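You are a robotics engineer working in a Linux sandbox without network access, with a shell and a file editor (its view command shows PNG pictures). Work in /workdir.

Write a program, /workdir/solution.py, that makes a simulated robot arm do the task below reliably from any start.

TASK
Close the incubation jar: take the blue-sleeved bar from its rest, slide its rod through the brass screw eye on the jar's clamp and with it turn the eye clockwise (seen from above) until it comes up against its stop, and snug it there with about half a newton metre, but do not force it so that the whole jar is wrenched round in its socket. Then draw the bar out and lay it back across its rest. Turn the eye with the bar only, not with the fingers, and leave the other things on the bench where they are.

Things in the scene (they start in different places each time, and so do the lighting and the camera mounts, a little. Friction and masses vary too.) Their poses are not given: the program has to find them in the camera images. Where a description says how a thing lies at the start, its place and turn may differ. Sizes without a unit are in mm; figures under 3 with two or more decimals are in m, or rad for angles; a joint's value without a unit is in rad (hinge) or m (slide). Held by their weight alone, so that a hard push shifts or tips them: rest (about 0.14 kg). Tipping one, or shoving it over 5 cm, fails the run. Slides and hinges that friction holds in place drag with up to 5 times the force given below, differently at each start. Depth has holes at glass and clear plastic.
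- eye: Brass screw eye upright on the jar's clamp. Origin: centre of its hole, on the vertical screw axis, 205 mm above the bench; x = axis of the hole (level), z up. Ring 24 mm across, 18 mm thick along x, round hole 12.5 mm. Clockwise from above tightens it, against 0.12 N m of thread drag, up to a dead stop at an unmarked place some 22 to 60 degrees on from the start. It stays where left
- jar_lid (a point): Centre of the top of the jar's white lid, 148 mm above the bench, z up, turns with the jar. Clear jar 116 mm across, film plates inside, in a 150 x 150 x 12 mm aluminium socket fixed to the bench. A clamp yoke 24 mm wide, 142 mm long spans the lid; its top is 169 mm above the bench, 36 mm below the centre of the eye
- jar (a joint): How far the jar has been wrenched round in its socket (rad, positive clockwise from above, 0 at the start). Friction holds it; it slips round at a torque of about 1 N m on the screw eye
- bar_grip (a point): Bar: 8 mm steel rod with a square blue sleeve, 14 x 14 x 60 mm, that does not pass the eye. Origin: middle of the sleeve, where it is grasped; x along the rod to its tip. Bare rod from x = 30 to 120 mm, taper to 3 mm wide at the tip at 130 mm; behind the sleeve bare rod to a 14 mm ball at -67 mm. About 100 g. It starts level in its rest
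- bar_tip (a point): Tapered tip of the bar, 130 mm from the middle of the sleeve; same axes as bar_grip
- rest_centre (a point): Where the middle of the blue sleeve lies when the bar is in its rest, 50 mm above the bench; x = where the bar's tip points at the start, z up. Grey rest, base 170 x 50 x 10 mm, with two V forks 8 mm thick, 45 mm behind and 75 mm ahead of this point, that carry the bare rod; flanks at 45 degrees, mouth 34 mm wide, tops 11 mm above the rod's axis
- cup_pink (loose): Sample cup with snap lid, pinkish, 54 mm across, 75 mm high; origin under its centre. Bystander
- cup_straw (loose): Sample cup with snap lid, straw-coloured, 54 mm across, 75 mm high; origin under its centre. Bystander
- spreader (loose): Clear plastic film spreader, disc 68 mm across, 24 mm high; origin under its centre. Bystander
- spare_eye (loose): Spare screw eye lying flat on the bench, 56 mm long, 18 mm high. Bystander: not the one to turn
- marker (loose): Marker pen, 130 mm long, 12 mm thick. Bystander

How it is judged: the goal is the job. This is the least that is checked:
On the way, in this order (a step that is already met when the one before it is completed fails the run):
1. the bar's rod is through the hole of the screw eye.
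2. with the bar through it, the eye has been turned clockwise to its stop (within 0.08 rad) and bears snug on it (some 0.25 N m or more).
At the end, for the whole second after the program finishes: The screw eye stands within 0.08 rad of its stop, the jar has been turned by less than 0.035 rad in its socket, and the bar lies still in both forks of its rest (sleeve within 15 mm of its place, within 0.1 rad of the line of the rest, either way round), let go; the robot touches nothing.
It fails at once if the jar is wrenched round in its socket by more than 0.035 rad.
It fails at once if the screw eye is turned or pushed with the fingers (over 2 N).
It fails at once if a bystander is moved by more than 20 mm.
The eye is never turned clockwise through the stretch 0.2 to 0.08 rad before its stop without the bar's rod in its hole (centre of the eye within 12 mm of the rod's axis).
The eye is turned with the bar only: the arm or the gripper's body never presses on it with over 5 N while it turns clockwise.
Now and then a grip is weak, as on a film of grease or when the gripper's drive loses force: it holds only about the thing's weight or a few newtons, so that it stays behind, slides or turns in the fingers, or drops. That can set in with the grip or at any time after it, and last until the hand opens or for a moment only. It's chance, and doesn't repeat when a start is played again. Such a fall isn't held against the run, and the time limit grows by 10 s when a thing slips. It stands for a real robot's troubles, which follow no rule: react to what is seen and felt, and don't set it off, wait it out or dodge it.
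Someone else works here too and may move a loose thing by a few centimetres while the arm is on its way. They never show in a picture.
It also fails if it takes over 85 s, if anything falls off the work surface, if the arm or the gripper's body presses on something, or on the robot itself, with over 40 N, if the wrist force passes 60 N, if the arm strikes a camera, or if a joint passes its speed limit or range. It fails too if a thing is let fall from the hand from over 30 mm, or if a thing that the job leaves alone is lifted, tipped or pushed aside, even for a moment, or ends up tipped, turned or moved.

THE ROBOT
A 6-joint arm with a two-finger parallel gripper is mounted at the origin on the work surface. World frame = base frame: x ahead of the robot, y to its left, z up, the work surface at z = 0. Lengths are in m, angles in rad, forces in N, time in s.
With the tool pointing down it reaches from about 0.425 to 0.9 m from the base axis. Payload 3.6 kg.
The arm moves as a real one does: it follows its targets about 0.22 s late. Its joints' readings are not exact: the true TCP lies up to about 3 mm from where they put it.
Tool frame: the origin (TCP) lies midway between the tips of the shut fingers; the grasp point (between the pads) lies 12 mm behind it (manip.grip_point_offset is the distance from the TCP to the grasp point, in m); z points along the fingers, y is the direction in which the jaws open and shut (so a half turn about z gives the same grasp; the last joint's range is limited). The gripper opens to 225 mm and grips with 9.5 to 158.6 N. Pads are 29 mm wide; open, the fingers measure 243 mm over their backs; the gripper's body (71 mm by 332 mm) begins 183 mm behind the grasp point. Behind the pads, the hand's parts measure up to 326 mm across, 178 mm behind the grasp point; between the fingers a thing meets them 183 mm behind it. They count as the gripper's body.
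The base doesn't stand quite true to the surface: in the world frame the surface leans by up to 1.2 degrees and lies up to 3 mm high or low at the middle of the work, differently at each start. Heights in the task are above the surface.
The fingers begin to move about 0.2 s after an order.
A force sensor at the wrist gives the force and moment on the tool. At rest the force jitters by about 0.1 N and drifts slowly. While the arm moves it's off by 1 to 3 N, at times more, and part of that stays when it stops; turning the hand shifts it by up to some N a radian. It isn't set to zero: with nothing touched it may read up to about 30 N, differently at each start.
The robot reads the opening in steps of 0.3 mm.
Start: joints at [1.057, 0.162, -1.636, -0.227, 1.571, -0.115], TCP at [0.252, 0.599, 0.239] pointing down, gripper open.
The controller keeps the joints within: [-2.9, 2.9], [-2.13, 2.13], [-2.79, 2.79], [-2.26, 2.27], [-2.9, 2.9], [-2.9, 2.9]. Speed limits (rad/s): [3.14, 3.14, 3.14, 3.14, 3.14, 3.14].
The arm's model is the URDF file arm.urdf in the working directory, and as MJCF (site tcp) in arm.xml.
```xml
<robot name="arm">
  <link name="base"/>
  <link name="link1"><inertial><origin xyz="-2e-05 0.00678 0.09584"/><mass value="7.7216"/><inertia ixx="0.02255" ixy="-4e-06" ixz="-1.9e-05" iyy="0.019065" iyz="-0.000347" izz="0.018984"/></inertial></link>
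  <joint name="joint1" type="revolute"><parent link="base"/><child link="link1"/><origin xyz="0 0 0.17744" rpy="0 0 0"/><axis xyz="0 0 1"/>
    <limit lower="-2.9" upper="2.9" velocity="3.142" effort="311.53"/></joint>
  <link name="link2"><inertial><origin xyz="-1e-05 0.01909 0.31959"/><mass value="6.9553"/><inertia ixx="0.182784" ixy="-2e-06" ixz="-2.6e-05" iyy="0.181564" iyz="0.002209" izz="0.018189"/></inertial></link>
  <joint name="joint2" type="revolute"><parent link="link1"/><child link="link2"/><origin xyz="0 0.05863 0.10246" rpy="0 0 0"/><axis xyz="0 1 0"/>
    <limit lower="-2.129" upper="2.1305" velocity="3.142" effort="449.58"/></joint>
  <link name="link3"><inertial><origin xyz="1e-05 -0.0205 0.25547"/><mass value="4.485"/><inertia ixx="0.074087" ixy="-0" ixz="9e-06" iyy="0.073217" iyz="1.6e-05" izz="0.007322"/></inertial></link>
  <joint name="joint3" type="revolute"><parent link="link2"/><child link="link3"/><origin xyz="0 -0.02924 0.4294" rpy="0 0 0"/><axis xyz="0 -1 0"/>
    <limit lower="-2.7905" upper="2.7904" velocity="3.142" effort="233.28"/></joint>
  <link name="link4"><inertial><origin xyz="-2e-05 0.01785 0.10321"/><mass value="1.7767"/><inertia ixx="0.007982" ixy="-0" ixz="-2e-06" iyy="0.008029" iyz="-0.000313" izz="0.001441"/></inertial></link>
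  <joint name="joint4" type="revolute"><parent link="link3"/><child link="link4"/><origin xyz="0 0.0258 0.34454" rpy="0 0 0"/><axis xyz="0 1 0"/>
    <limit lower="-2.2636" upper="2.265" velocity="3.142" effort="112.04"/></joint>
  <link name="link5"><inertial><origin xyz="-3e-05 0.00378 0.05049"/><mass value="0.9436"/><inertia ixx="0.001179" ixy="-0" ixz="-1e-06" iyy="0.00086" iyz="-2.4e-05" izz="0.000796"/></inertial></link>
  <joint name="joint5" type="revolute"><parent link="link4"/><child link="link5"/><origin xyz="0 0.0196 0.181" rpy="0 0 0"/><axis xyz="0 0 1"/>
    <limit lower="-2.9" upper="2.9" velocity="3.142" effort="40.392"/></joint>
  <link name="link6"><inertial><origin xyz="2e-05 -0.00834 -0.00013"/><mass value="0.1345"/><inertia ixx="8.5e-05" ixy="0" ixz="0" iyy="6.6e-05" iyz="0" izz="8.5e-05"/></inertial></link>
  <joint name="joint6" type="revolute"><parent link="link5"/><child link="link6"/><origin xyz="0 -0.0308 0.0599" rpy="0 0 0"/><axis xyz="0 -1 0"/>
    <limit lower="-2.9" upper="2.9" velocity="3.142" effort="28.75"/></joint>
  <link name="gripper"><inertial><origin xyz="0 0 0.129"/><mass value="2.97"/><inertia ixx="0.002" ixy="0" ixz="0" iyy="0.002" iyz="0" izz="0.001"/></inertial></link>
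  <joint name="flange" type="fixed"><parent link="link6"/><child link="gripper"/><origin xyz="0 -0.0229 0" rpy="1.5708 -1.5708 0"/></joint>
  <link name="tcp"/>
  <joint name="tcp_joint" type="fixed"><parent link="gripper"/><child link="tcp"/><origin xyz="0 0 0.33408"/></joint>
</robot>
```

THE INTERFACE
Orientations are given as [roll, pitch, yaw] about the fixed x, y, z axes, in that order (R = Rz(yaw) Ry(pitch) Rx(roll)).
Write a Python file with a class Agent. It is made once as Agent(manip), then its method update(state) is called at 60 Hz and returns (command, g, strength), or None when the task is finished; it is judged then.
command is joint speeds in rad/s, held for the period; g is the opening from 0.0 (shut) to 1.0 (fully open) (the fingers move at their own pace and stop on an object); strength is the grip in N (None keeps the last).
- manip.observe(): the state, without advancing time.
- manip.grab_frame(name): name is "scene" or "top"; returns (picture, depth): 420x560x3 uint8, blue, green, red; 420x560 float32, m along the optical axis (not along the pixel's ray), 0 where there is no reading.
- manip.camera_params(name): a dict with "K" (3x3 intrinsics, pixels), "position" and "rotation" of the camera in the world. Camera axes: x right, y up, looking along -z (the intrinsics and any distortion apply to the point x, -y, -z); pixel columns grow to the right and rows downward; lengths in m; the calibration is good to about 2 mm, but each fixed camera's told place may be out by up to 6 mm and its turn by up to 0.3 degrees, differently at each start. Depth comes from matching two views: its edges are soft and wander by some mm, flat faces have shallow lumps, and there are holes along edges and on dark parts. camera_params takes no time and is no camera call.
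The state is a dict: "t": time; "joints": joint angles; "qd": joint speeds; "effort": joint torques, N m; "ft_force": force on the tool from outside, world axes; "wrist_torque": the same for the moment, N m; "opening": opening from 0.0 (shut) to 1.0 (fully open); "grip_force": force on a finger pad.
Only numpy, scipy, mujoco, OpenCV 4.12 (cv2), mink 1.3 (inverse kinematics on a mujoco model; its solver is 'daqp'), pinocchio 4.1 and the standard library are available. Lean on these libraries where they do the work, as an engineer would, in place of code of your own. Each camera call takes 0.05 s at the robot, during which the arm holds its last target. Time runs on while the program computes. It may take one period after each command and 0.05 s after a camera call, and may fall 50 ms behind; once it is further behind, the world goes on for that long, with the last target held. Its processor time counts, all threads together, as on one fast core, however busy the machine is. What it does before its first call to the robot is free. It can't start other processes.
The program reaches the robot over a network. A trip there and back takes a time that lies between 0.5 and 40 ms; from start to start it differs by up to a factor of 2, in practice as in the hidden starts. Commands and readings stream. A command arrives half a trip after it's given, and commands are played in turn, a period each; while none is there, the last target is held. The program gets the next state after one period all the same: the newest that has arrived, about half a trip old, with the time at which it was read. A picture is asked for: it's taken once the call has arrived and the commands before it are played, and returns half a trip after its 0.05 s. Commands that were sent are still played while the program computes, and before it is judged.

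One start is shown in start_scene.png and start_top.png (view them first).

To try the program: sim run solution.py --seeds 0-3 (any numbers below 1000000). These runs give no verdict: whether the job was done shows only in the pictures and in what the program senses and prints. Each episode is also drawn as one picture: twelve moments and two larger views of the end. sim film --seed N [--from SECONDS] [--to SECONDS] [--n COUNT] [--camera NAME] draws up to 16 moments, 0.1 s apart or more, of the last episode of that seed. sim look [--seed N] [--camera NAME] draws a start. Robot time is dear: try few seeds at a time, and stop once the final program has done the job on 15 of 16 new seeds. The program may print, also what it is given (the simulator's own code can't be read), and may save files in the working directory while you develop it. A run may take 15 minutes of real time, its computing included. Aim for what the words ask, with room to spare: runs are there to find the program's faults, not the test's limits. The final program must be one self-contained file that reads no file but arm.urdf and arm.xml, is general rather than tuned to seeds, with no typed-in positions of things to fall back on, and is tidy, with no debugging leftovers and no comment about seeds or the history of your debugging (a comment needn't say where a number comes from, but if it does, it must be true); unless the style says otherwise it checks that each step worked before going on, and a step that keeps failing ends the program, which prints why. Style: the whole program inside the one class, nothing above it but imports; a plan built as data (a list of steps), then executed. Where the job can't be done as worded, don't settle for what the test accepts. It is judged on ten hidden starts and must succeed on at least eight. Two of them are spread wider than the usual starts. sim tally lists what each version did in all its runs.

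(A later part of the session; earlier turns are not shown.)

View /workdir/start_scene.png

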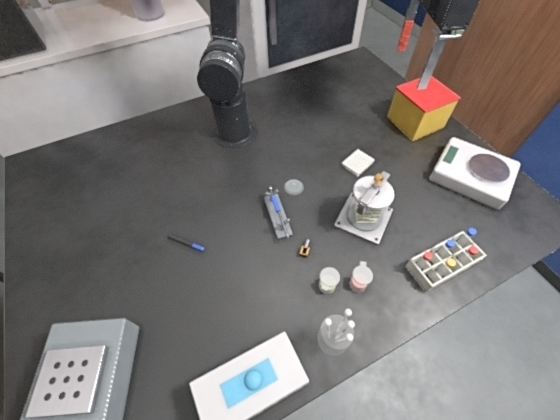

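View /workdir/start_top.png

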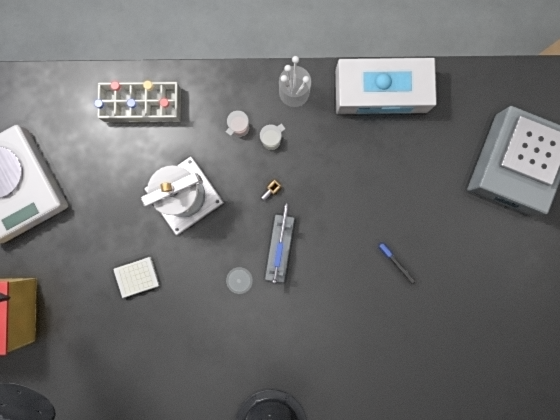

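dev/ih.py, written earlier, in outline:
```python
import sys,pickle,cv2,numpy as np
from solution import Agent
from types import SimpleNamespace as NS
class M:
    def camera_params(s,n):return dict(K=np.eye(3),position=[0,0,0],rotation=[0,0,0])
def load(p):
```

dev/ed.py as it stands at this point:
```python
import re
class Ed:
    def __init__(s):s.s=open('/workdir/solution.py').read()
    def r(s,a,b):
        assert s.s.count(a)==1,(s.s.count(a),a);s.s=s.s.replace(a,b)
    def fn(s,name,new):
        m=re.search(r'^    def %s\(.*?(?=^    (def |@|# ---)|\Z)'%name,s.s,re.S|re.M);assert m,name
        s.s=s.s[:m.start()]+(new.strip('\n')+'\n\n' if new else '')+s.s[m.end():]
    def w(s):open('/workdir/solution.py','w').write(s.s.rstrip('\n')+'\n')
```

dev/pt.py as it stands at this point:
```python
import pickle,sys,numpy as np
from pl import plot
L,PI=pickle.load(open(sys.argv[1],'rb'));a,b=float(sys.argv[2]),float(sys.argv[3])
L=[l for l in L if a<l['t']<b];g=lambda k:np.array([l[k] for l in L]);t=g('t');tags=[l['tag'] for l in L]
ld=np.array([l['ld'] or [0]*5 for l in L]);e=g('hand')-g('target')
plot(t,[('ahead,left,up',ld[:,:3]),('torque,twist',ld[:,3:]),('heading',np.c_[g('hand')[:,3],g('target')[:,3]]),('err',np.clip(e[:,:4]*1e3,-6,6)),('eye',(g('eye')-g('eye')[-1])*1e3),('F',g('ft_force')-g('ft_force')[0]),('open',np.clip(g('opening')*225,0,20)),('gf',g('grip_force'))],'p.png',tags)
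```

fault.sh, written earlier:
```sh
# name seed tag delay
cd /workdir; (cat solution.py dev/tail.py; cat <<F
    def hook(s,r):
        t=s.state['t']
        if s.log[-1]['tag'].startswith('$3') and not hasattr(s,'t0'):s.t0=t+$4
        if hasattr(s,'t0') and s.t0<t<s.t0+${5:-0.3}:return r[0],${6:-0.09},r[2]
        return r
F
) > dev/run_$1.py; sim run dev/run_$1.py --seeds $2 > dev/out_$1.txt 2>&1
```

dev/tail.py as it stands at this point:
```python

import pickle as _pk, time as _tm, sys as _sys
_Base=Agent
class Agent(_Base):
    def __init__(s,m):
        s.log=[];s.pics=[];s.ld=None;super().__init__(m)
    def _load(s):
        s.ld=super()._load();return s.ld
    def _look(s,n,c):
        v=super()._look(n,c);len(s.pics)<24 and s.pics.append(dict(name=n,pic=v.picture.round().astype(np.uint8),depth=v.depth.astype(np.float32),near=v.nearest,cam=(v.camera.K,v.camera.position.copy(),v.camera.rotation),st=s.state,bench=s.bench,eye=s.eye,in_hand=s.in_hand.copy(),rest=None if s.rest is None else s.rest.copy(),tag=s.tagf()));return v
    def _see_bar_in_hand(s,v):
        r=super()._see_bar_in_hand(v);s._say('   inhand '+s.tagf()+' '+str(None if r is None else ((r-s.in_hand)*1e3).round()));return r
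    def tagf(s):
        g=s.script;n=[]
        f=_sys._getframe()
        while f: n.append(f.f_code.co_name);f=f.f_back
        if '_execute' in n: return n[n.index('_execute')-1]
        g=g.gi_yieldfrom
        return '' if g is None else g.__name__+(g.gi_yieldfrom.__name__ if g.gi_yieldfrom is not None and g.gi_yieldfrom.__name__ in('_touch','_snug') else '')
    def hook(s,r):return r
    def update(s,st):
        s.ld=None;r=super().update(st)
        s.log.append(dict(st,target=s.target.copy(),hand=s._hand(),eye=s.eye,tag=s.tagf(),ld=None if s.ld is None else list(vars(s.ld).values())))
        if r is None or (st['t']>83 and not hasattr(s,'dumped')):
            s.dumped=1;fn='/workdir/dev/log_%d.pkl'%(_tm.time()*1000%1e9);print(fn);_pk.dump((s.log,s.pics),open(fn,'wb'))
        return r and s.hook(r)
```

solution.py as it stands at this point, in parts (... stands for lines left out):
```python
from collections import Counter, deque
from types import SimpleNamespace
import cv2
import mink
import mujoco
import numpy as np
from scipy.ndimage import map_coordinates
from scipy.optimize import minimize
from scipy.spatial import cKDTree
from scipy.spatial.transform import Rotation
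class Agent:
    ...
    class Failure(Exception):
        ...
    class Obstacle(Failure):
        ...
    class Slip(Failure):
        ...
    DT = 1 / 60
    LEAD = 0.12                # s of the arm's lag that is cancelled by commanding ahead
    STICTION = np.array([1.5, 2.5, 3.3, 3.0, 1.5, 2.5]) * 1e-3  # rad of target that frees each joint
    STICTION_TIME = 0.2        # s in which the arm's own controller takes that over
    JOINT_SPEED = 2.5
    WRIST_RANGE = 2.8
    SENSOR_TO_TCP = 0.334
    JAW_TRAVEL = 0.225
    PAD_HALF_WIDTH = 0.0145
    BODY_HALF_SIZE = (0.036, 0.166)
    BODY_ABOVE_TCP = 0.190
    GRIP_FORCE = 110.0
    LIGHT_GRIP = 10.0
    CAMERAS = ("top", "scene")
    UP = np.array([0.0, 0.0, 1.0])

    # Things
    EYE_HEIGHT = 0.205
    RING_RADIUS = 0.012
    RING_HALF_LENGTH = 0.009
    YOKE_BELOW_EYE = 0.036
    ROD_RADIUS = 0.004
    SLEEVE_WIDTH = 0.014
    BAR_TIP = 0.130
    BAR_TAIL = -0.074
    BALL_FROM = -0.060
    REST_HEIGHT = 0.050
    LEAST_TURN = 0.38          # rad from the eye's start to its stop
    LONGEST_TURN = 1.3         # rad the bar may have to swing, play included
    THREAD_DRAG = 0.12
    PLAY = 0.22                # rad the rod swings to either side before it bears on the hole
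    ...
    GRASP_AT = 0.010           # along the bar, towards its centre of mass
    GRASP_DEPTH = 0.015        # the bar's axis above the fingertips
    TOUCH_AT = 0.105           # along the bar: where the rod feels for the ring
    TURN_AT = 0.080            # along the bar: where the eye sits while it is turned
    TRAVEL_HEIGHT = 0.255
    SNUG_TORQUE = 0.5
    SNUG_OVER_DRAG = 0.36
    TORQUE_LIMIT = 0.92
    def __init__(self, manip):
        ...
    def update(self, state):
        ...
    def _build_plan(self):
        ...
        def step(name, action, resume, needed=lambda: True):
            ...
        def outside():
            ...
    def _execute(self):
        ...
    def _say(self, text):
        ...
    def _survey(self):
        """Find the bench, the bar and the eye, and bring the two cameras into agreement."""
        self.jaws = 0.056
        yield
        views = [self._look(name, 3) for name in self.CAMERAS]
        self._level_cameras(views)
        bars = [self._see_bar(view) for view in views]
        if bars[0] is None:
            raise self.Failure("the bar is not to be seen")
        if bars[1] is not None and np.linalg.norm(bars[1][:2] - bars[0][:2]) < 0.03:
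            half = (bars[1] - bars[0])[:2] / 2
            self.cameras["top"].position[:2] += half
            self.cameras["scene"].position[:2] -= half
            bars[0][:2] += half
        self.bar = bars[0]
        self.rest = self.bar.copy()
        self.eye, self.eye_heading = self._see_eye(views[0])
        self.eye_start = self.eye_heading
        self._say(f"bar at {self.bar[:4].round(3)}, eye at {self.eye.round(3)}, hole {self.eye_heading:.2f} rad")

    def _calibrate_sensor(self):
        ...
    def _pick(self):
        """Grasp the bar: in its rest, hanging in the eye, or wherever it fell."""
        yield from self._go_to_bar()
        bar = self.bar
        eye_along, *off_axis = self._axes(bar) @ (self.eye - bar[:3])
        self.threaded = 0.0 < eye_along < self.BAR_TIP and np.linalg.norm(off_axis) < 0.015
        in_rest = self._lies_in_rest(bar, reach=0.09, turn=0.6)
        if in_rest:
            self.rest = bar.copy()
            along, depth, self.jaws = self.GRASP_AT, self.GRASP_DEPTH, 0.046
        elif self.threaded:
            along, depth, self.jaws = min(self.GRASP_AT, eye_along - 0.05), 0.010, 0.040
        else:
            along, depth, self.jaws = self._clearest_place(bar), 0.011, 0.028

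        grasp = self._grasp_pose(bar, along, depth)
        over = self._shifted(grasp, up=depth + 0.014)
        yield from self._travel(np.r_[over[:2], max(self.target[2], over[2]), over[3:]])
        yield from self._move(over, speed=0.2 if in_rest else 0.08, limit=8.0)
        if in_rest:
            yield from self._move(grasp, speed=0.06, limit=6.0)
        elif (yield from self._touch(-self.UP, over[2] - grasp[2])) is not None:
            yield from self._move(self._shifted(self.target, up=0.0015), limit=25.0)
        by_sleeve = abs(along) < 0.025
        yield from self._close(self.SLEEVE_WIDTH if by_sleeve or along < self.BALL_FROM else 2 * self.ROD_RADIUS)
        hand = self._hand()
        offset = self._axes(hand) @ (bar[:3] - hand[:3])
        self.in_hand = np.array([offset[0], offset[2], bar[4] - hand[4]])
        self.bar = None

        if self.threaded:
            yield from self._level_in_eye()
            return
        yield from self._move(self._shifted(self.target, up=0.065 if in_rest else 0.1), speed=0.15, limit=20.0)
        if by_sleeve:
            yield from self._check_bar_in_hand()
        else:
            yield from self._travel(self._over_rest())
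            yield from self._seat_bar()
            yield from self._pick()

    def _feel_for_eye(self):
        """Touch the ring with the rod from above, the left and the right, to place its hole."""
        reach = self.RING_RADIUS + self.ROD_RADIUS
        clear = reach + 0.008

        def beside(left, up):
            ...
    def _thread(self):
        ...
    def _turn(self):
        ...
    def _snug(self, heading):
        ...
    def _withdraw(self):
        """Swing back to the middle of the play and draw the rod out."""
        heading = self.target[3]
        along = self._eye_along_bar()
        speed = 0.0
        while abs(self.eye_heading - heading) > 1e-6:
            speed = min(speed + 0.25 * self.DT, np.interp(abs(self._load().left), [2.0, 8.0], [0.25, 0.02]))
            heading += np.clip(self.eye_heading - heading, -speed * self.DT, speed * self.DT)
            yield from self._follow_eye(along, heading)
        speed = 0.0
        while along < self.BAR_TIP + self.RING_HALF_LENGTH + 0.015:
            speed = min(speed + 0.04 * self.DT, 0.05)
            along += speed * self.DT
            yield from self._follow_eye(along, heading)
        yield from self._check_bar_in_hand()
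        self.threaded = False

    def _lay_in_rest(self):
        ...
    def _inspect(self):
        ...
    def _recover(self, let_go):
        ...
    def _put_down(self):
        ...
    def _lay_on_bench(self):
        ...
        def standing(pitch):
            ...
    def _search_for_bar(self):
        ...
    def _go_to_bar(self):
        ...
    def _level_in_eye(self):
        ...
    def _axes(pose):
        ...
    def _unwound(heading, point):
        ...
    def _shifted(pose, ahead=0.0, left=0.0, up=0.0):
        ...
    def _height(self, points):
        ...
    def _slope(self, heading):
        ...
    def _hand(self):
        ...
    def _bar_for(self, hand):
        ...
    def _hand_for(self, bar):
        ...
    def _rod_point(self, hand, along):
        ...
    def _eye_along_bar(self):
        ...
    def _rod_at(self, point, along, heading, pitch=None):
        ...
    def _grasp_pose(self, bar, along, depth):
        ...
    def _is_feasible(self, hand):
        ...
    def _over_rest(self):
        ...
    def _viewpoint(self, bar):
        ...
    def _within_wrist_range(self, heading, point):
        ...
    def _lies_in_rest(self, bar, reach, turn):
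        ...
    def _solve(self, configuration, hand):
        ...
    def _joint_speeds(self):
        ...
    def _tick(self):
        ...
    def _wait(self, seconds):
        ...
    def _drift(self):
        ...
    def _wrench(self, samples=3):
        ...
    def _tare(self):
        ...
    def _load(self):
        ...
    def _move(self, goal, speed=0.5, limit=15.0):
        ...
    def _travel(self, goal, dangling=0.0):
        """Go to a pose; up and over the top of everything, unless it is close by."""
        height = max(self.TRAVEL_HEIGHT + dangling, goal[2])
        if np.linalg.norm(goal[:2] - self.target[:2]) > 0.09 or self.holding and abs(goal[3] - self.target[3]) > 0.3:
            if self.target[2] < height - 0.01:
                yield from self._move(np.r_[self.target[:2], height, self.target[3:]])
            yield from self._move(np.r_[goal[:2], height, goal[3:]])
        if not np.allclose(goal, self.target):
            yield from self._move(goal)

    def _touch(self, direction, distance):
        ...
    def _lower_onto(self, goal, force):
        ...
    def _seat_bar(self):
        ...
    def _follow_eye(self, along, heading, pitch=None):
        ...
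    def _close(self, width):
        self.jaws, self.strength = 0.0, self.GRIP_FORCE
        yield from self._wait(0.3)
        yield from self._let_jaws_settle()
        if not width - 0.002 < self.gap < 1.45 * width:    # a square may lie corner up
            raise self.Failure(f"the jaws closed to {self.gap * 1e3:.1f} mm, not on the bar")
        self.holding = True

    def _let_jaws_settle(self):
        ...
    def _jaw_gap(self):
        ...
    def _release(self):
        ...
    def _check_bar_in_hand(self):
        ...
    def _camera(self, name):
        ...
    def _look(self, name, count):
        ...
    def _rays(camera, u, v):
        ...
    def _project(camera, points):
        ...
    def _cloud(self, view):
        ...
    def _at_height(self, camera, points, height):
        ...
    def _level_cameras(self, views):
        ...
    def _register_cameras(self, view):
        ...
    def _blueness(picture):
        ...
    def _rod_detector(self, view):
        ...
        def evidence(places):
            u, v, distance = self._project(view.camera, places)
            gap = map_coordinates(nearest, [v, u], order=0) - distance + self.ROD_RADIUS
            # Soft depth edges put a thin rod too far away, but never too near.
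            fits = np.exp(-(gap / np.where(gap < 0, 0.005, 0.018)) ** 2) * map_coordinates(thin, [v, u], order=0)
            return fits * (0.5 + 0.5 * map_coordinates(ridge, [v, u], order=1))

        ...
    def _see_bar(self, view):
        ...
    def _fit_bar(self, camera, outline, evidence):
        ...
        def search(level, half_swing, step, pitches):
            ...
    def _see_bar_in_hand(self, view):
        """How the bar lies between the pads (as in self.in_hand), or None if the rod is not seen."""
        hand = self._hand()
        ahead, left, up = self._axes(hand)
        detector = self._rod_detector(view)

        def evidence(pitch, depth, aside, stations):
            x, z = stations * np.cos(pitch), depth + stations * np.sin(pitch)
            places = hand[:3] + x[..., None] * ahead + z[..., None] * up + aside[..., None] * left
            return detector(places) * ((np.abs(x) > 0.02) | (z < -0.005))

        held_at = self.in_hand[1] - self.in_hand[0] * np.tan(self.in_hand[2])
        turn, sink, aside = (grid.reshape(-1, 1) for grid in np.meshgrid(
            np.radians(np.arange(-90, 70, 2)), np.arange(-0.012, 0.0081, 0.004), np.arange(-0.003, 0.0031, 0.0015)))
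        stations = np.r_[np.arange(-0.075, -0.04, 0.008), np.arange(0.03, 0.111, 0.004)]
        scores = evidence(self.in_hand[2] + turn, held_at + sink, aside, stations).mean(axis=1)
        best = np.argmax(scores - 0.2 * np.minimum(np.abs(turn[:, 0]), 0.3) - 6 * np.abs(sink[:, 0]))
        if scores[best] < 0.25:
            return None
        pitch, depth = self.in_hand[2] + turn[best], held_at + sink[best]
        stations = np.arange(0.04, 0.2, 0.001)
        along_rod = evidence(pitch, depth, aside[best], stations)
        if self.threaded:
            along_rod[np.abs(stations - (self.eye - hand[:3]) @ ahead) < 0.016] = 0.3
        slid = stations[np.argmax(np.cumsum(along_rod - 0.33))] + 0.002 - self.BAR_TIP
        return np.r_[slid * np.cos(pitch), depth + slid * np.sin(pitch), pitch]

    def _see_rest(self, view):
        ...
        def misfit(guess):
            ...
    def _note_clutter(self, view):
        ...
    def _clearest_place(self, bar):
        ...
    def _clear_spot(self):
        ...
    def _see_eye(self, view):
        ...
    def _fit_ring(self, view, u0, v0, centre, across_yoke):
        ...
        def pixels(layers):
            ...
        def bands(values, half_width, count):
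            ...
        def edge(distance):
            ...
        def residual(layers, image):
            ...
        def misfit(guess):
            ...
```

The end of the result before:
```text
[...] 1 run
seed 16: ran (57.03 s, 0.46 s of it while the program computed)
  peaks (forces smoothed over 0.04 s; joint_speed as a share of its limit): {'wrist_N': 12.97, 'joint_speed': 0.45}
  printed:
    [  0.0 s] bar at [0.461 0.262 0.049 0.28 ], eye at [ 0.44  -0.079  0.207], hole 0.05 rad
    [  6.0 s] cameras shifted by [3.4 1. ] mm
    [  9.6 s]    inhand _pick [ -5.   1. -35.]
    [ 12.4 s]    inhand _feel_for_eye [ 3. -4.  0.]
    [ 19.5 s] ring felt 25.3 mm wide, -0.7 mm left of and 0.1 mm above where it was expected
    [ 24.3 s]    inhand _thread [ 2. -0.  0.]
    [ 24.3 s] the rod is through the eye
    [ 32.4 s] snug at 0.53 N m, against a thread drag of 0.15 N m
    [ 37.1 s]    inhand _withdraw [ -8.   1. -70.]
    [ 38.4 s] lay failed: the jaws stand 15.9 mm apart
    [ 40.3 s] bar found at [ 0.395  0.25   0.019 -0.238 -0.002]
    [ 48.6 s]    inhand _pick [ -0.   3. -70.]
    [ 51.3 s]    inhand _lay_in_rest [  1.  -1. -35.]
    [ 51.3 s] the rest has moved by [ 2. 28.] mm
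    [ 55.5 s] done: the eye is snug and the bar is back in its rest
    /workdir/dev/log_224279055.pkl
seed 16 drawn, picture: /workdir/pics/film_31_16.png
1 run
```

```bash
cd /workdir/dev; cat > ih3.py <<'E'
from ih import *
rows=[]
for f,t0,t1 in(('log_224304184.pkl',51,53),('log_224294721.pkl',54,55),('log_224279055.pkl',37,38)):
    for p in pickle.load(open('dev/'+f,'rb'))[1]:
        if p['name']!='scene' or not t0<p['st']['t']<t1:continue
        a,v=load(p);h=a._hand();u0,v0=px(v.camera,a._rod_point(h,.08)).round().astype(int);r=40
        im=cv2.resize(v.picture[max(0,v0-r):v0+r,u0-r:u0+r].astype(np.uint8),(320,320),interpolation=cv2.INTER_CUBIC)
        for s in(-.067,-.03,.03,.08,.13):cv2.circle(im,tuple(((px(v.camera,a._rod_point(h,s))-[u0-r,v0-r]+.5)*4).astype(int)),2,(0,0,255),-1)
        rows.append(im);print(a._rod_detector(v)(a._rod_point(h,np.arange(.09,.2,.005)[:,None])).round(1))
cv2.imwrite('dev/b.png',np.hstack(rows))
E
python ih3.py; cd ..; sim film --seed 14 --from 18 --to 21.8 --n 4
```

View /workdir/dev/b.png

View /workdir/pics/film_33_14.png

```text
[1.  0.9 0.8 1.  0.8 0.8 0.9 1.  0.9 0.  0.  0.  0.  0.  0.  1.  0.8 0.4
 0.2 0.  0.  0.  0. ]
[0.9 1.  1.  0.8 0.9 0.6 0.7 1.  0.9 0.  0.  0.  0.  0.  0.  0.8 0.8 0.5
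 0.2 0.  0.  0.  0. ]
[0.9 0.9 0.8 1.  0.8 0.6 0.8 1.  0.9 0.5 0.  0.  0.  0.  0.1 0.7 0.8 0.5
 0.3 0.  0.  0.  0. ]
[0.9 1.  1.  1.  1.  0.9 1.  0.8 0.4 0.  0.8 0.  0.  0.  0.  0.7 0.4 0.3
 0.  0.  0.  0.  0. ]
[0.8 0.6 0.9 0.7 0.6 0.7 0.5 0.4 0.  0.  0.  0.  0.  0.  0.8 0.8 0.5 0.1
 0.  0.  0.  0.  0. ]
picture: /workdir/pics/part_3_14.png
```

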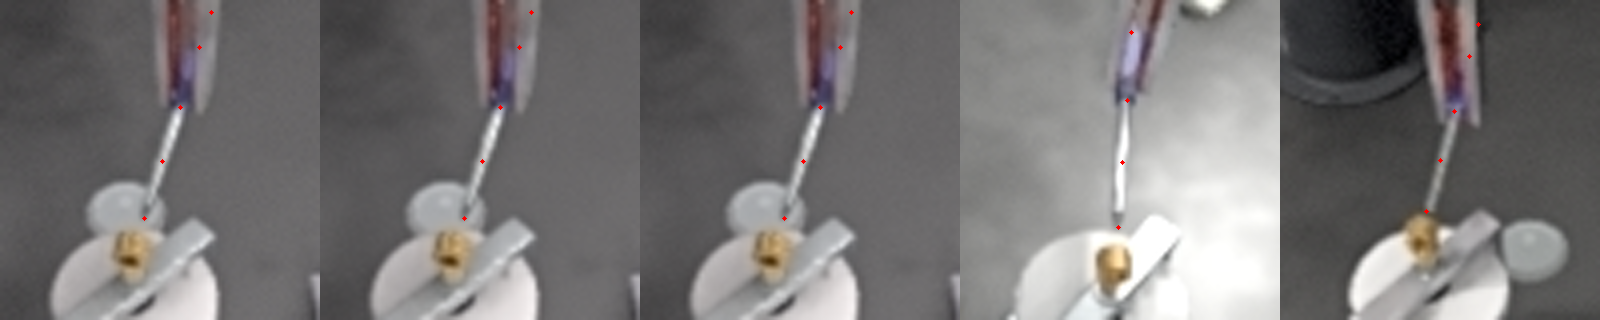

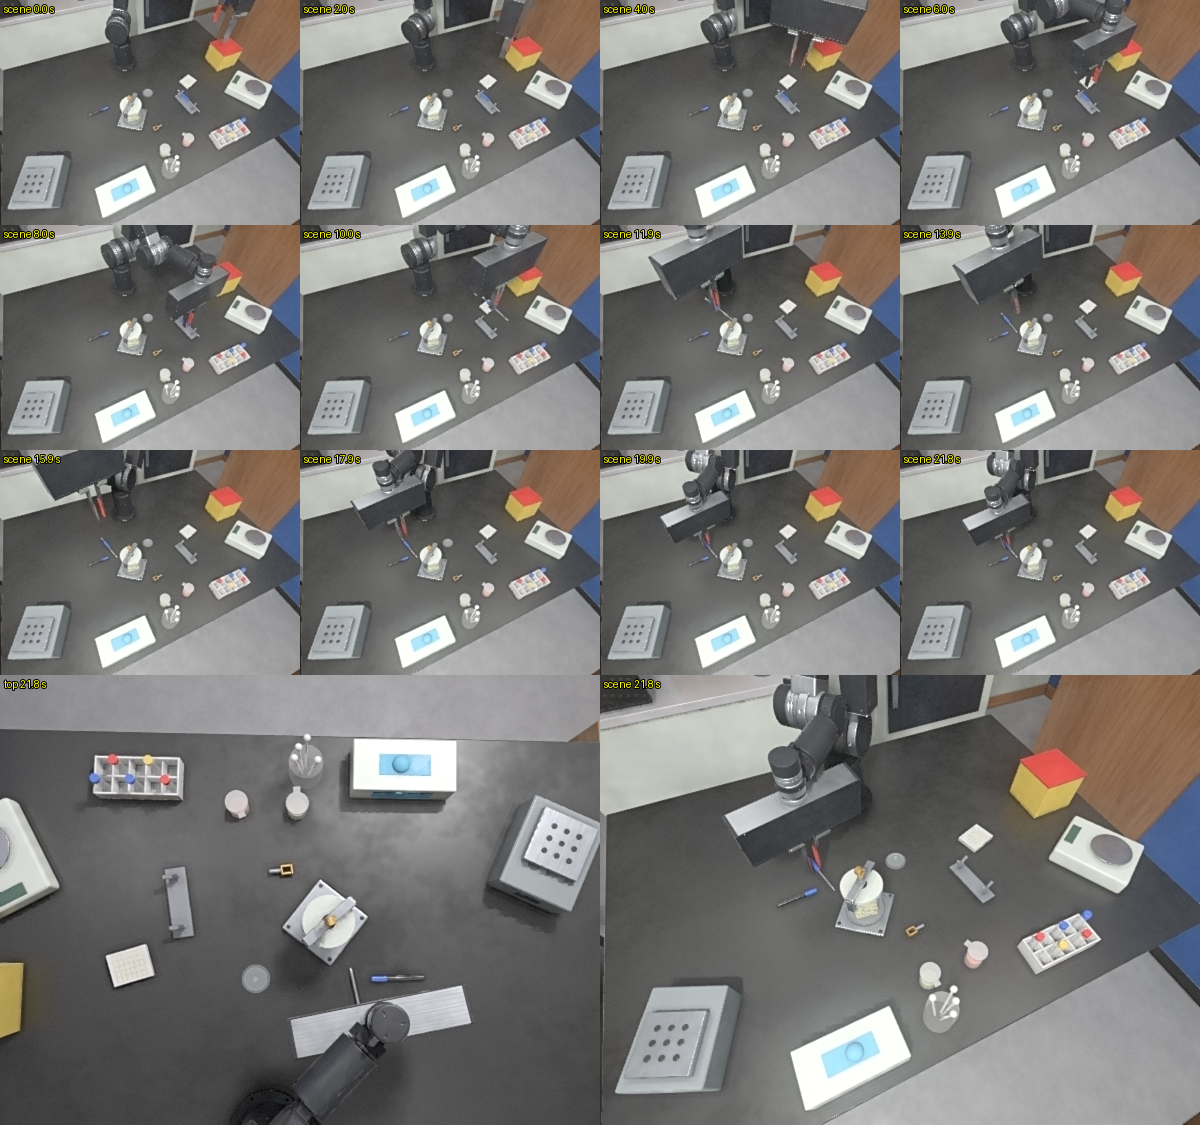

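```bash
cd /workdir/dev; cat > e9.py <<'E'
from ed import Ed
e=Ed()
e.r("""@ ahead) < 0.016] = 0.3
        slid = stations[np.argmax(np.cumsum(along_rod - 0.33))] + 0.002 - self.BAR_TIP
""","""@ ahead) < 0.018] = 0.3
        tally = np.cumsum(along_rod - 0.3)
        ended = np.cumsum((np.maximum.accumulate(tally) - tally > 3.0) & (stations > 0.08)) > 0
        slid = stations[np.argmax(tally[~ended])] + 0.001 - self.BAR_TIP
""")
e.r("self.RING_HALF_LENGTH + 0.015:","self.RING_HALF_LENGTH + 0.026:")
e.r("speed + 0.04 * self.DT, 0.05)","speed + 0.05 * self.DT, 0.07)")
e.w()
E
python e9.py; python - <<'E'
s=open('tail.py').read()
s=s.replace("    def hook(s,r)","""    def _say(s,x):
        super()._say(x)
        if 'in the way' in x:_pk.dump((s.log,s.pics),open('/workdir/dev/fail.pkl','wb'))
    def hook(s,r)""")
open('tail.py','w').write(s)
E
bash fault.sh b 14 _feel 3.5; cat out_b.txt; ls fail.pkl && python pt.py fail.pkl 16 30
```

View /workdir/dev/p.png

```text
seed 14: ran (74.18 s, 0.44 s of it while the program computed)
  peaks (forces smoothed over 0.04 s; joint_speed as a share of its limit): {'wrist_N': 7.48, 'joint_speed': 0.45}
  printed:
    [  0.0 s] bar at [0.515 0.232 0.048 0.17 ], eye at [ 0.487 -0.117  0.205], hole 0.38 rad
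    [  5.6 s] cameras shifted by [ 3.7 -3.9] mm
    [  9.2 s]    inhand _pick [ -2.   0. -35.]
    [ 12.1 s]    inhand _feel_for_eye [ -1.   0. -35.]
    [ 13.0 s] feel failed: the jaws stand 15.0 mm apart
    [ 17.2 s] bar found at [ 0.319 -0.2    0.011  0.466  0.07 ]
    [ 26.2 s]    inhand _pick [-23.  -2. -35.]
    [ 26.2 s]    inhand _pick [-22.  -2. -35.]
    [ 26.2 s] pick failed: the bar has slid -22 mm and turned -0.03 rad in the fingers
    [ 27.4 s]    inhand _recover [-9. -5.  0.]
    [ 38.9 s]    inhand _pick [ -3.   0. -35.]
    [ 41.8 s]    inhand _feel_for_eye [ -1.   0. -35.]
    [ 48.8 s] ring felt 25.5 mm wide, -0.6 mm left of and 0.6 mm above where it was expected
    [ 53.7 s]    inhand _thread [ 1. -0. 35.]
    [ 53.7 s] the rod is through the eye
    [ 61.4 s] snug at 0.49 N m, against a thread drag of 0.15 N m
    [ 65.2 s]    inhand _withdraw [ -2.   0. -35.]
    [ 68.2 s]    inhand _lay_in_rest [ -2.   0. -35.]
    [ 68.2 s] the rest has moved by [-8. -0.] mm
    [ 72.6 s] done: the eye is snug and the bar is back in its rest
    /workdir/dev/log_224383906.pkl
seed 14 drawn, picture: /workdir/pics/film_34_14.png
1 run
ls: cannot access 'fail.pkl': No such file or directory
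```

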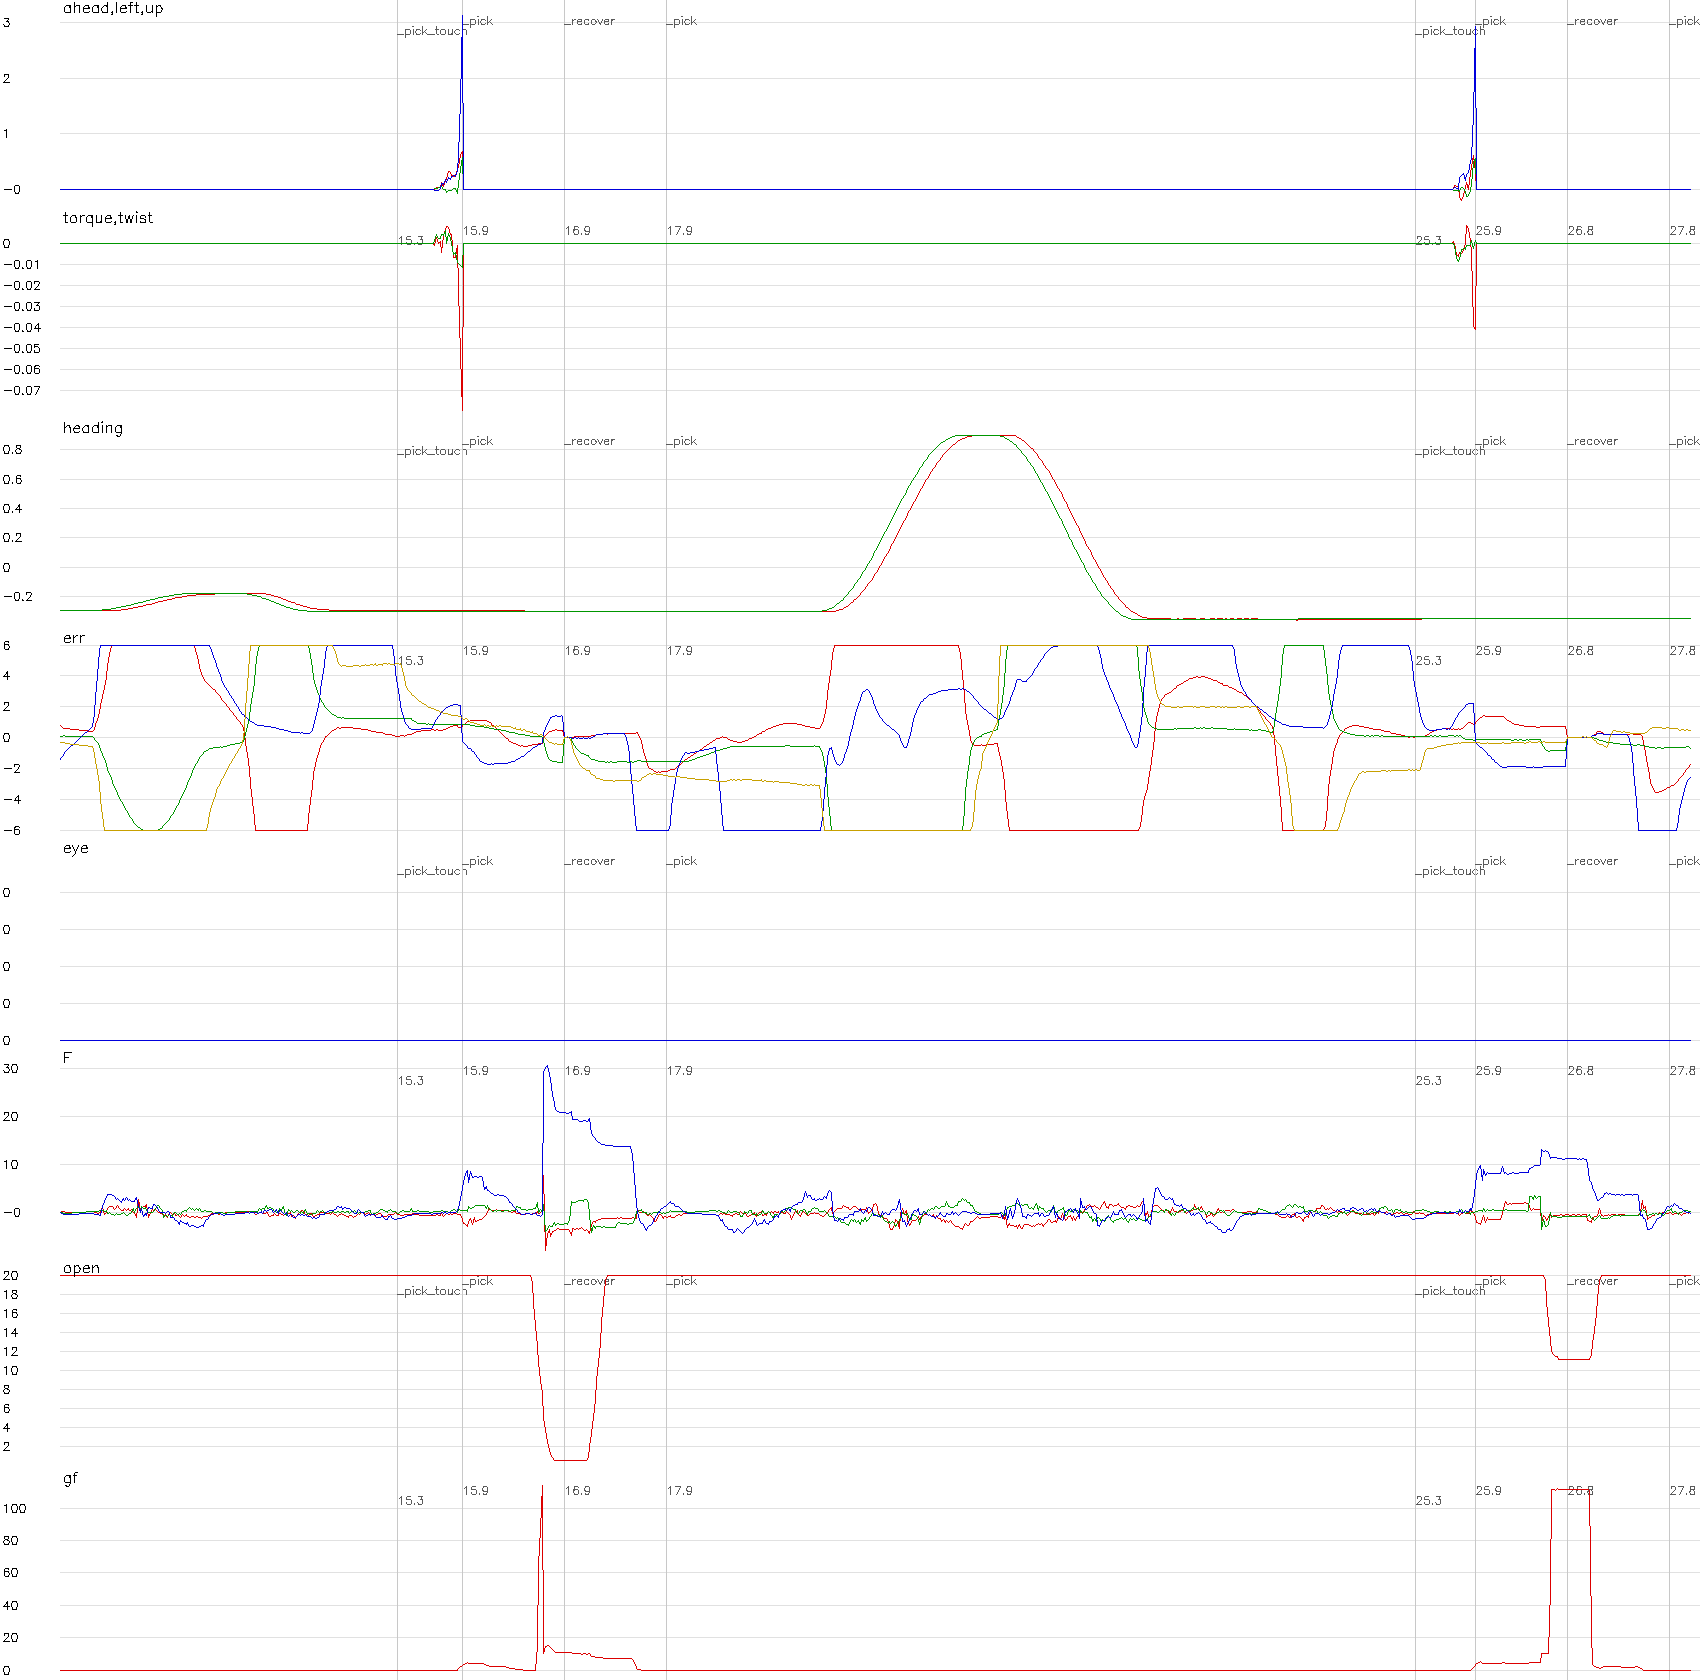

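```bash
cd /workdir/dev; cat > e10.py <<'E'
from ed import Ed
e=Ed()
e.r("""        yield from self._close(self.SLEEVE_WIDTH if by_sleeve or along < self.BALL_FROM else 2 * self.ROD_RADIUS)
""","""        self.strength = self.GRIP_FORCE if in_rest else self.GRIP_FORCE / 3
        yield from self._close(self.SLEEVE_WIDTH if by_sleeve or along < self.BALL_FROM else 2 * self.ROD_RADIUS)
""")
e.r("""        if self.threaded:
            yield from self._level_in_eye()
            return
        yield from self._move(self._shifted(self.target, up=0.065 if in_rest else 0.1), speed=0.15, limit=20.0)
        if by_sleeve:
            yield from self._check_bar_in_hand()
        else:
            yield from self._travel(self._over_rest())
            yield from self._seat_bar()
            yield from self._pick()
""","""        if in_rest:
            yield from self._move(self._shifted(self.target, up=0.065), speed=0.15)
            yield from self._check_bar_in_hand()
        elif self.threaded:
            self.strength = self.GRIP_FORCE
            yield from self._level_in_eye()
        else:
            yield from self._move(self._shifted(self.target, up=0.007), speed=0.012, limit=25.0)
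            self.strength = self.GRIP_FORCE
            if not by_sleeve:
                yield from self._move(self._shifted(self.target, up=0.08))
                yield from self._travel(self._over_rest())
                yield from self._seat_bar()
                yield from self._pick()
""")
e.r("        self.jaws, self.strength = 0.0, self.GRIP_FORCE\n","        self.jaws = 0.0\n")
e.r("""            return fits * (0.5 + 0.5 * map_coordinates(ridge, [v, u], order=1))
""","""            return np.where(gap < -0.02, self.UNSURE, fits * (0.5 + 0.5 * map_coordinates(ridge, [v, u], order=1)))
""")
e.r("    # Things\n","    UNSURE = 0.3               # evidence for the rod at a place that is hidden\n\n    # Things\n")
e.r("    UP = np.array([0.0, 0.0, 1.0])\n\n","    UP = np.array([0.0, 0.0, 1.0])\n")
e.r("""< 0.018] = 0.3
        tally = np.cumsum(along_rod - 0.3)
""","""< 0.018] = self.UNSURE
        tally = np.cumsum(along_rod - self.UNSURE + 0.03 * np.sign(self.in_hand[0] + self.BAR_TIP - stations))
""")
e.r("if scores[best] < 0.25:","if scores[best] < self.UNSURE + 0.04:")
e.r("""            if self.target[2] < height - 0.01:
""","""            if self.target[2] < height - 0.01:
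""")
e.w()
E
python e10.py; cat > ih4.py <<'E'
from ih import *
import glob,re,solution
src=open('solution.py').read().replace("        if scores[best] < self.UNSURE","        self.sc=scores[best]\n        if scores[best] < self.UNSURE");ns={};exec(src,ns);import ih;ih.Agent=ns['Agent']
for f in sorted(glob.glob('dev/log_*'))[-13:]:
    o=[]
    for p in pickle.load(open(f,'rb'))[1][3:]:
        if p['name']!='scene' or p['st']['opening']>.08:continue
        a,v=load(p);a.threaded=p['tag'] in('_thread','_withdraw');r=a._see_bar_in_hand(v)
        o.append('%s %.2f %s'%(p['tag'][1:4],a.sc,None if r is None else ((r-a.in_hand)*1e3).round().astype(int).tolist()))
    print(f[8:-4],' | '.join(o))
E
python ih4.py
cat > lean.sh <<'E'
cd /workdir; (cat solution.py dev/tail.py; cat <<F
    def _grasp_pose(s,bar,along,depth):
        if hasattr(s,'did'):return super()._grasp_pose(bar,along,depth)
        g=np.r_[bar[:3],bar[3],$3];g[:3]-=.013*s._axes(g)[2];return g
    def _check_bar_in_hand(s):
        if not hasattr(s,'did'):
            s.did=1;yield from s._move(s._shifted(s.target,up=.06))
            yield from s._move(np.r_[s.target[:4],0.]);s.in_hand[2]=0
        return (yield from super()._check_bar_in_hand())
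F
) > dev/run_$1.py; sim run dev/run_$1.py --seeds $2 > dev/out_$1.txt 2>&1
E
bash lean.sh a 14 0.3 & bash lean.sh b 16 0.6 & bash lean.sh c 8 -0.6 & bash lean.sh d 6 0.11 & wait; cat out_[abcd].txt
```

```text
223827320 pic 0.93 [0, 0, 0] | fee 0.87 [2, -4, -35] | thr 0.63 [-4, 0, 0] | wit 0.82 [2, -4, 0] | lay 0.91 [-1, 0, 0] | lay 0.90 [-1, 0, 0]
223848101 pic 0.78 [-3, 0, -35] | fee 0.92 [-7, -3, -35] | thr 0.65 [0, 4, 0] | wit 0.79 [0, -13, 105] | lay 0.74 [-1, 0, 0] | lay 0.77 [0, 0, -35]
223964175 pic 0.72 [0, -5, 489] | pic 0.69 [-1, -1, 454] | rec 0.70 [0, -5, 524]
223965741 pic 0.80 [-2, 0, 0] | fee 0.78 [4, 0, 0] | thr 0.63 [3, 0, 70] | wit 0.80 [-2, 0, 0] | lay 0.80 [-3, 0, 0] | lay 0.80 [-2, 0, -35]
223966756 pic 0.80 [1, 0, 0] | fee 0.85 [-2, 0, -35] | thr 0.56 [2, 0, 0] | wit 0.81 [1, 0, 0] | lay 0.80 [0, 0, -35] | lay 0.80 [0, 0, -35]
223971812 pic 0.83 [-4, -4, 454] | pic 0.84 [0, 0, 419] | rec 0.87 [-3, -4, 419] | pic 0.76 [1, 0, -35] | fee 0.82 [7, 0, 0] | thr 0.70 [8, 4, 0] | wit 0.80 [0, -4, 0] | lay 0.75 [1, 0, -35] | lay 0.75 [-5, 1, -70]
224086827 pic 0.70 [-1, 0, -35]
224095906 pic 0.87 [-3, 0, -35] | fee 0.86 [-4, 0, -35]
224105712 pic 0.82 [-1, 0, 0] | fee 0.73 [-6, 1, -35] | thr 0.62 [-1, 4, 0] | rec 0.49 [0, -1, 140] | wit 0.73 [-7, -14, -35] | lay 0.74 [-4, 0, -70] | lay 0.73 [-3, 0, -105]
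224279055 pic 0.82 [-6, 1, -35] | fee 0.79 [2, -4, 0] | thr 0.53 [1, 0, 0] | wit 0.80 [-9, 1, -70] | pic 0.59 [0, 3, -70] | lay 0.69 [0, -1, -35] | lay 0.72 [-4, 0, -35]
224294721 pic 0.83 [0, 1, -105] | pic 0.83 [-2, 0, -35] | fee 0.79 [2, 0, 0] | thr 0.62 [2, 0, 0] | wit 0.78 [1, 0, 0] | lay 0.82 [1, 0, 0] | lay 0.81 [-4, 0, -35]
224304184 pic 0.66 [-1, 0, 0] | pic 0.77 [1, 0, -35] | fee 0.74 [1, 0, 0] | thr 0.58 [1, 4, -35] | wit 0.71 [6, -4, 35] | wit 0.69 [6, 0, 0] | rec 0.73 [6, -4, 35] | rec 0.67 [-8, 0, -70] | pic 0.70 [-3, 0, 0] | lay 0.77 [-6, 0, 0] | lay 0.78 [-6, 0, 0]
224383906 pic 0.90 [-2, 0, -35] | fee 0.88 [-1, 0, -35] | pic 0.76 [0, 0, -35] | pic 0.81 [0, 0, -35] | rec 0.79 [-9, -5, 0] | rec 0.84 [3, 1, -35] | pic 0.85 [-3, 0, -35] | fee 0.89 [-1, 0, -35] | thr 0.53 [1, 0, 35] | wit 0.80 [-2, 0, -35] | lay 0.86 [-2, 0, -35] | lay 0.85 [-4, 1, -35]
seed 14: ran (55.89 s, 0.4 s of it while the program computed)
  peaks (forces smoothed over 0.04 s; joint_speed as a share of its limit): {'wrist_N': 8.73, 'joint_speed': 0.68}
  printed:
    [  0.0 s] bar at [0.515 0.232 0.048 0.17 ], eye at [ 0.487 -0.117  0.205], hole 0.38 rad
    [  5.6 s] cameras shifted by [ 3.7 -3.9] mm
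    [ 10.6 s]    inhand _pick [  -2.    1. -349.]
    [ 10.6 s]    inhand _pick [  -2.    1. -349.]
    [ 10.6 s] pick failed: the bar has slid -2 mm and turned -0.35 rad in the fingers
    [ 11.7 s]    inhand _recover [  -3.    1. -314.]
    [ 20.5 s]    inhand _pick [ -1.   0. -35.]
    [ 23.4 s]    inhand _feel_for_eye [ 3. -0.  0.]
    [ 30.3 s] ring felt 25.7 mm wide, -0.6 mm left of and 0.9 mm above where it was expected
    [ 35.2 s]    inhand _thread [ 4. -0.  0.]
    [ 35.2 s] the rod is through the eye
    [ 42.9 s] snug at 0.49 N m, against a thread drag of 0.14 N m
    [ 46.9 s]    inhand _withdraw [ 4. -0.  0.]
    [ 50.0 s]    inhand _lay_in_rest [ -0.   0. -35.]
    [ 54.4 s] done: the eye is snug and the bar is back in its rest
    /workdir/dev/log_224463590.pkl
seed 14 drawn, picture: /workdir/pics/film_35_14.png
1 run
seed 16: ran (27.78 s, 0.33 s of it while the program computed)
  peaks (forces smoothed over 0.04 s; joint_speed as a share of its limit): {'wrist_N': 5.41, 'joint_speed': 0.76}
  printed:
    [  0.0 s] bar at [0.461 0.262 0.049 0.28 ], eye at [ 0.44  -0.079  0.207], hole 0.05 rad
    [  6.0 s] cameras shifted by [2.9 0.8] mm
    [  7.4 s] pick failed: the arm cannot reach there
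    [  8.7 s] while recovering: the arm cannot reach there
    [ 13.0 s] pick failed: the arm cannot reach there
    [ 14.2 s] while recovering: the arm cannot reach there
    [ 18.5 s] pick failed: the arm cannot reach there
    [ 19.7 s] while recovering: the arm cannot reach there
    [ 24.0 s] pick failed: the arm cannot reach there
    [ 25.2 s] while recovering: the arm cannot reach there
    [ 26.5 s] giving up: pick failed 4 times, last because the arm cannot reach there
    /workdir/dev/log_224444428.pkl
seed 16 drawn, picture: /workdir/pics/film_36_16.png
1 run
seed 8: ran (69.49 s, 0.5 s of it while the program computed)
  peaks (forces smoothed over 0.04 s; joint_speed as a share of its limit): {'wrist_N': 14.33, 'joint_speed': 0.45}
  printed:
    [  0.0 s] bar at [ 0.531 -0.176  0.05  -0.1  ], eye at [0.519 0.184 0.204], hole 0.80 rad
    [  6.6 s] cameras shifted by [-3.7  3.9] mm
    [ 12.8 s]    inhand _pick [  0.   8. 559.]
    [ 12.8 s]    inhand _pick [  1.   9. 559.]
    [ 12.8 s] pick failed: the bar has slid 1 mm and turned 0.56 rad in the fingers
    [ 13.9 s]    inhand _recover [  2.   9. 559.]
    [ 13.9 s] while recovering: there is no room on the bench to lay the bar down
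    [ 15.1 s]    inhand _recover [-2. -1.  0.]
    [ 15.1 s] while recovering: there is no room on the bench to lay the bar down
    [ 16.3 s]    inhand _recover [2. 1. 0.]
    [ 32.2 s]    inhand _feel_for_eye [-4. -4.  0.]
    [ 39.0 s] ring felt 25.8 mm wide, -2.1 mm left of and 4.3 mm above where it was expected
    [ 43.8 s]    inhand _thread [ -6.  -3. -35.]
    [ 43.8 s] the rod is through the eye
    [ 55.6 s] snug at 0.51 N m, against a thread drag of 0.15 N m
    [ 60.7 s]    inhand _withdraw [-8. -8.  0.]
    [ 63.8 s]    inhand _lay_in_rest [ -4.   0. -35.]
    [ 67.9 s] done: the eye is snug and the bar is back in its rest
    /workdir/dev/log_224481756.pkl
seed 8 drawn, picture: /workdir/pics/film_38_8.png
1 run
seed 6: ran (59.98 s, 0.38 s of it while the program computed)
  peaks (forces smoothed over 0.04 s; joint_speed as a share of its limit): {'wrist_N': 15.77, 'joint_speed': 0.45}
  printed:
    [  0.0 s] bar at [ 0.523 -0.063  0.051 -0.136], eye at [0.65  0.26  0.205], hole -0.18 rad
    [  6.9 s] cameras shifted by [0.5 0.1] mm
    [ 11.4 s]    inhand _pick [  -0.    0. -140.]
    [ 13.9 s]    inhand _feel_for_eye [   3.   -0. -105.]
    [ 14.6 s] feel failed: the rod hangs lower than it should
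    [ 15.3 s]    inhand _recover [  2.  -0. -70.]
    [ 25.4 s]    inhand _pick [ 1. -0.  0.]
    [ 28.1 s]    inhand _feel_for_eye [-1.  0.  0.]
    [ 34.9 s] ring felt 26.4 mm wide, 1.0 mm left of and -0.3 mm above where it was expected
    [ 39.7 s]    inhand _thread [3. 4. 0.]
    [ 39.7 s] the rod is through the eye
    [ 46.2 s] snug at 0.57 N m, against a thread drag of 0.16 N m
    [ 51.0 s]    inhand _withdraw [-4. -4. 35.]
    [ 54.1 s]    inhand _lay_in_rest [-3.  0.  0.]
    [ 58.5 s] done: the eye is snug and the bar is back in its rest
    /workdir/dev/log_224466290.pkl
seed 6 drawn, picture: /workdir/pics/film_37_6.png
1 run
```

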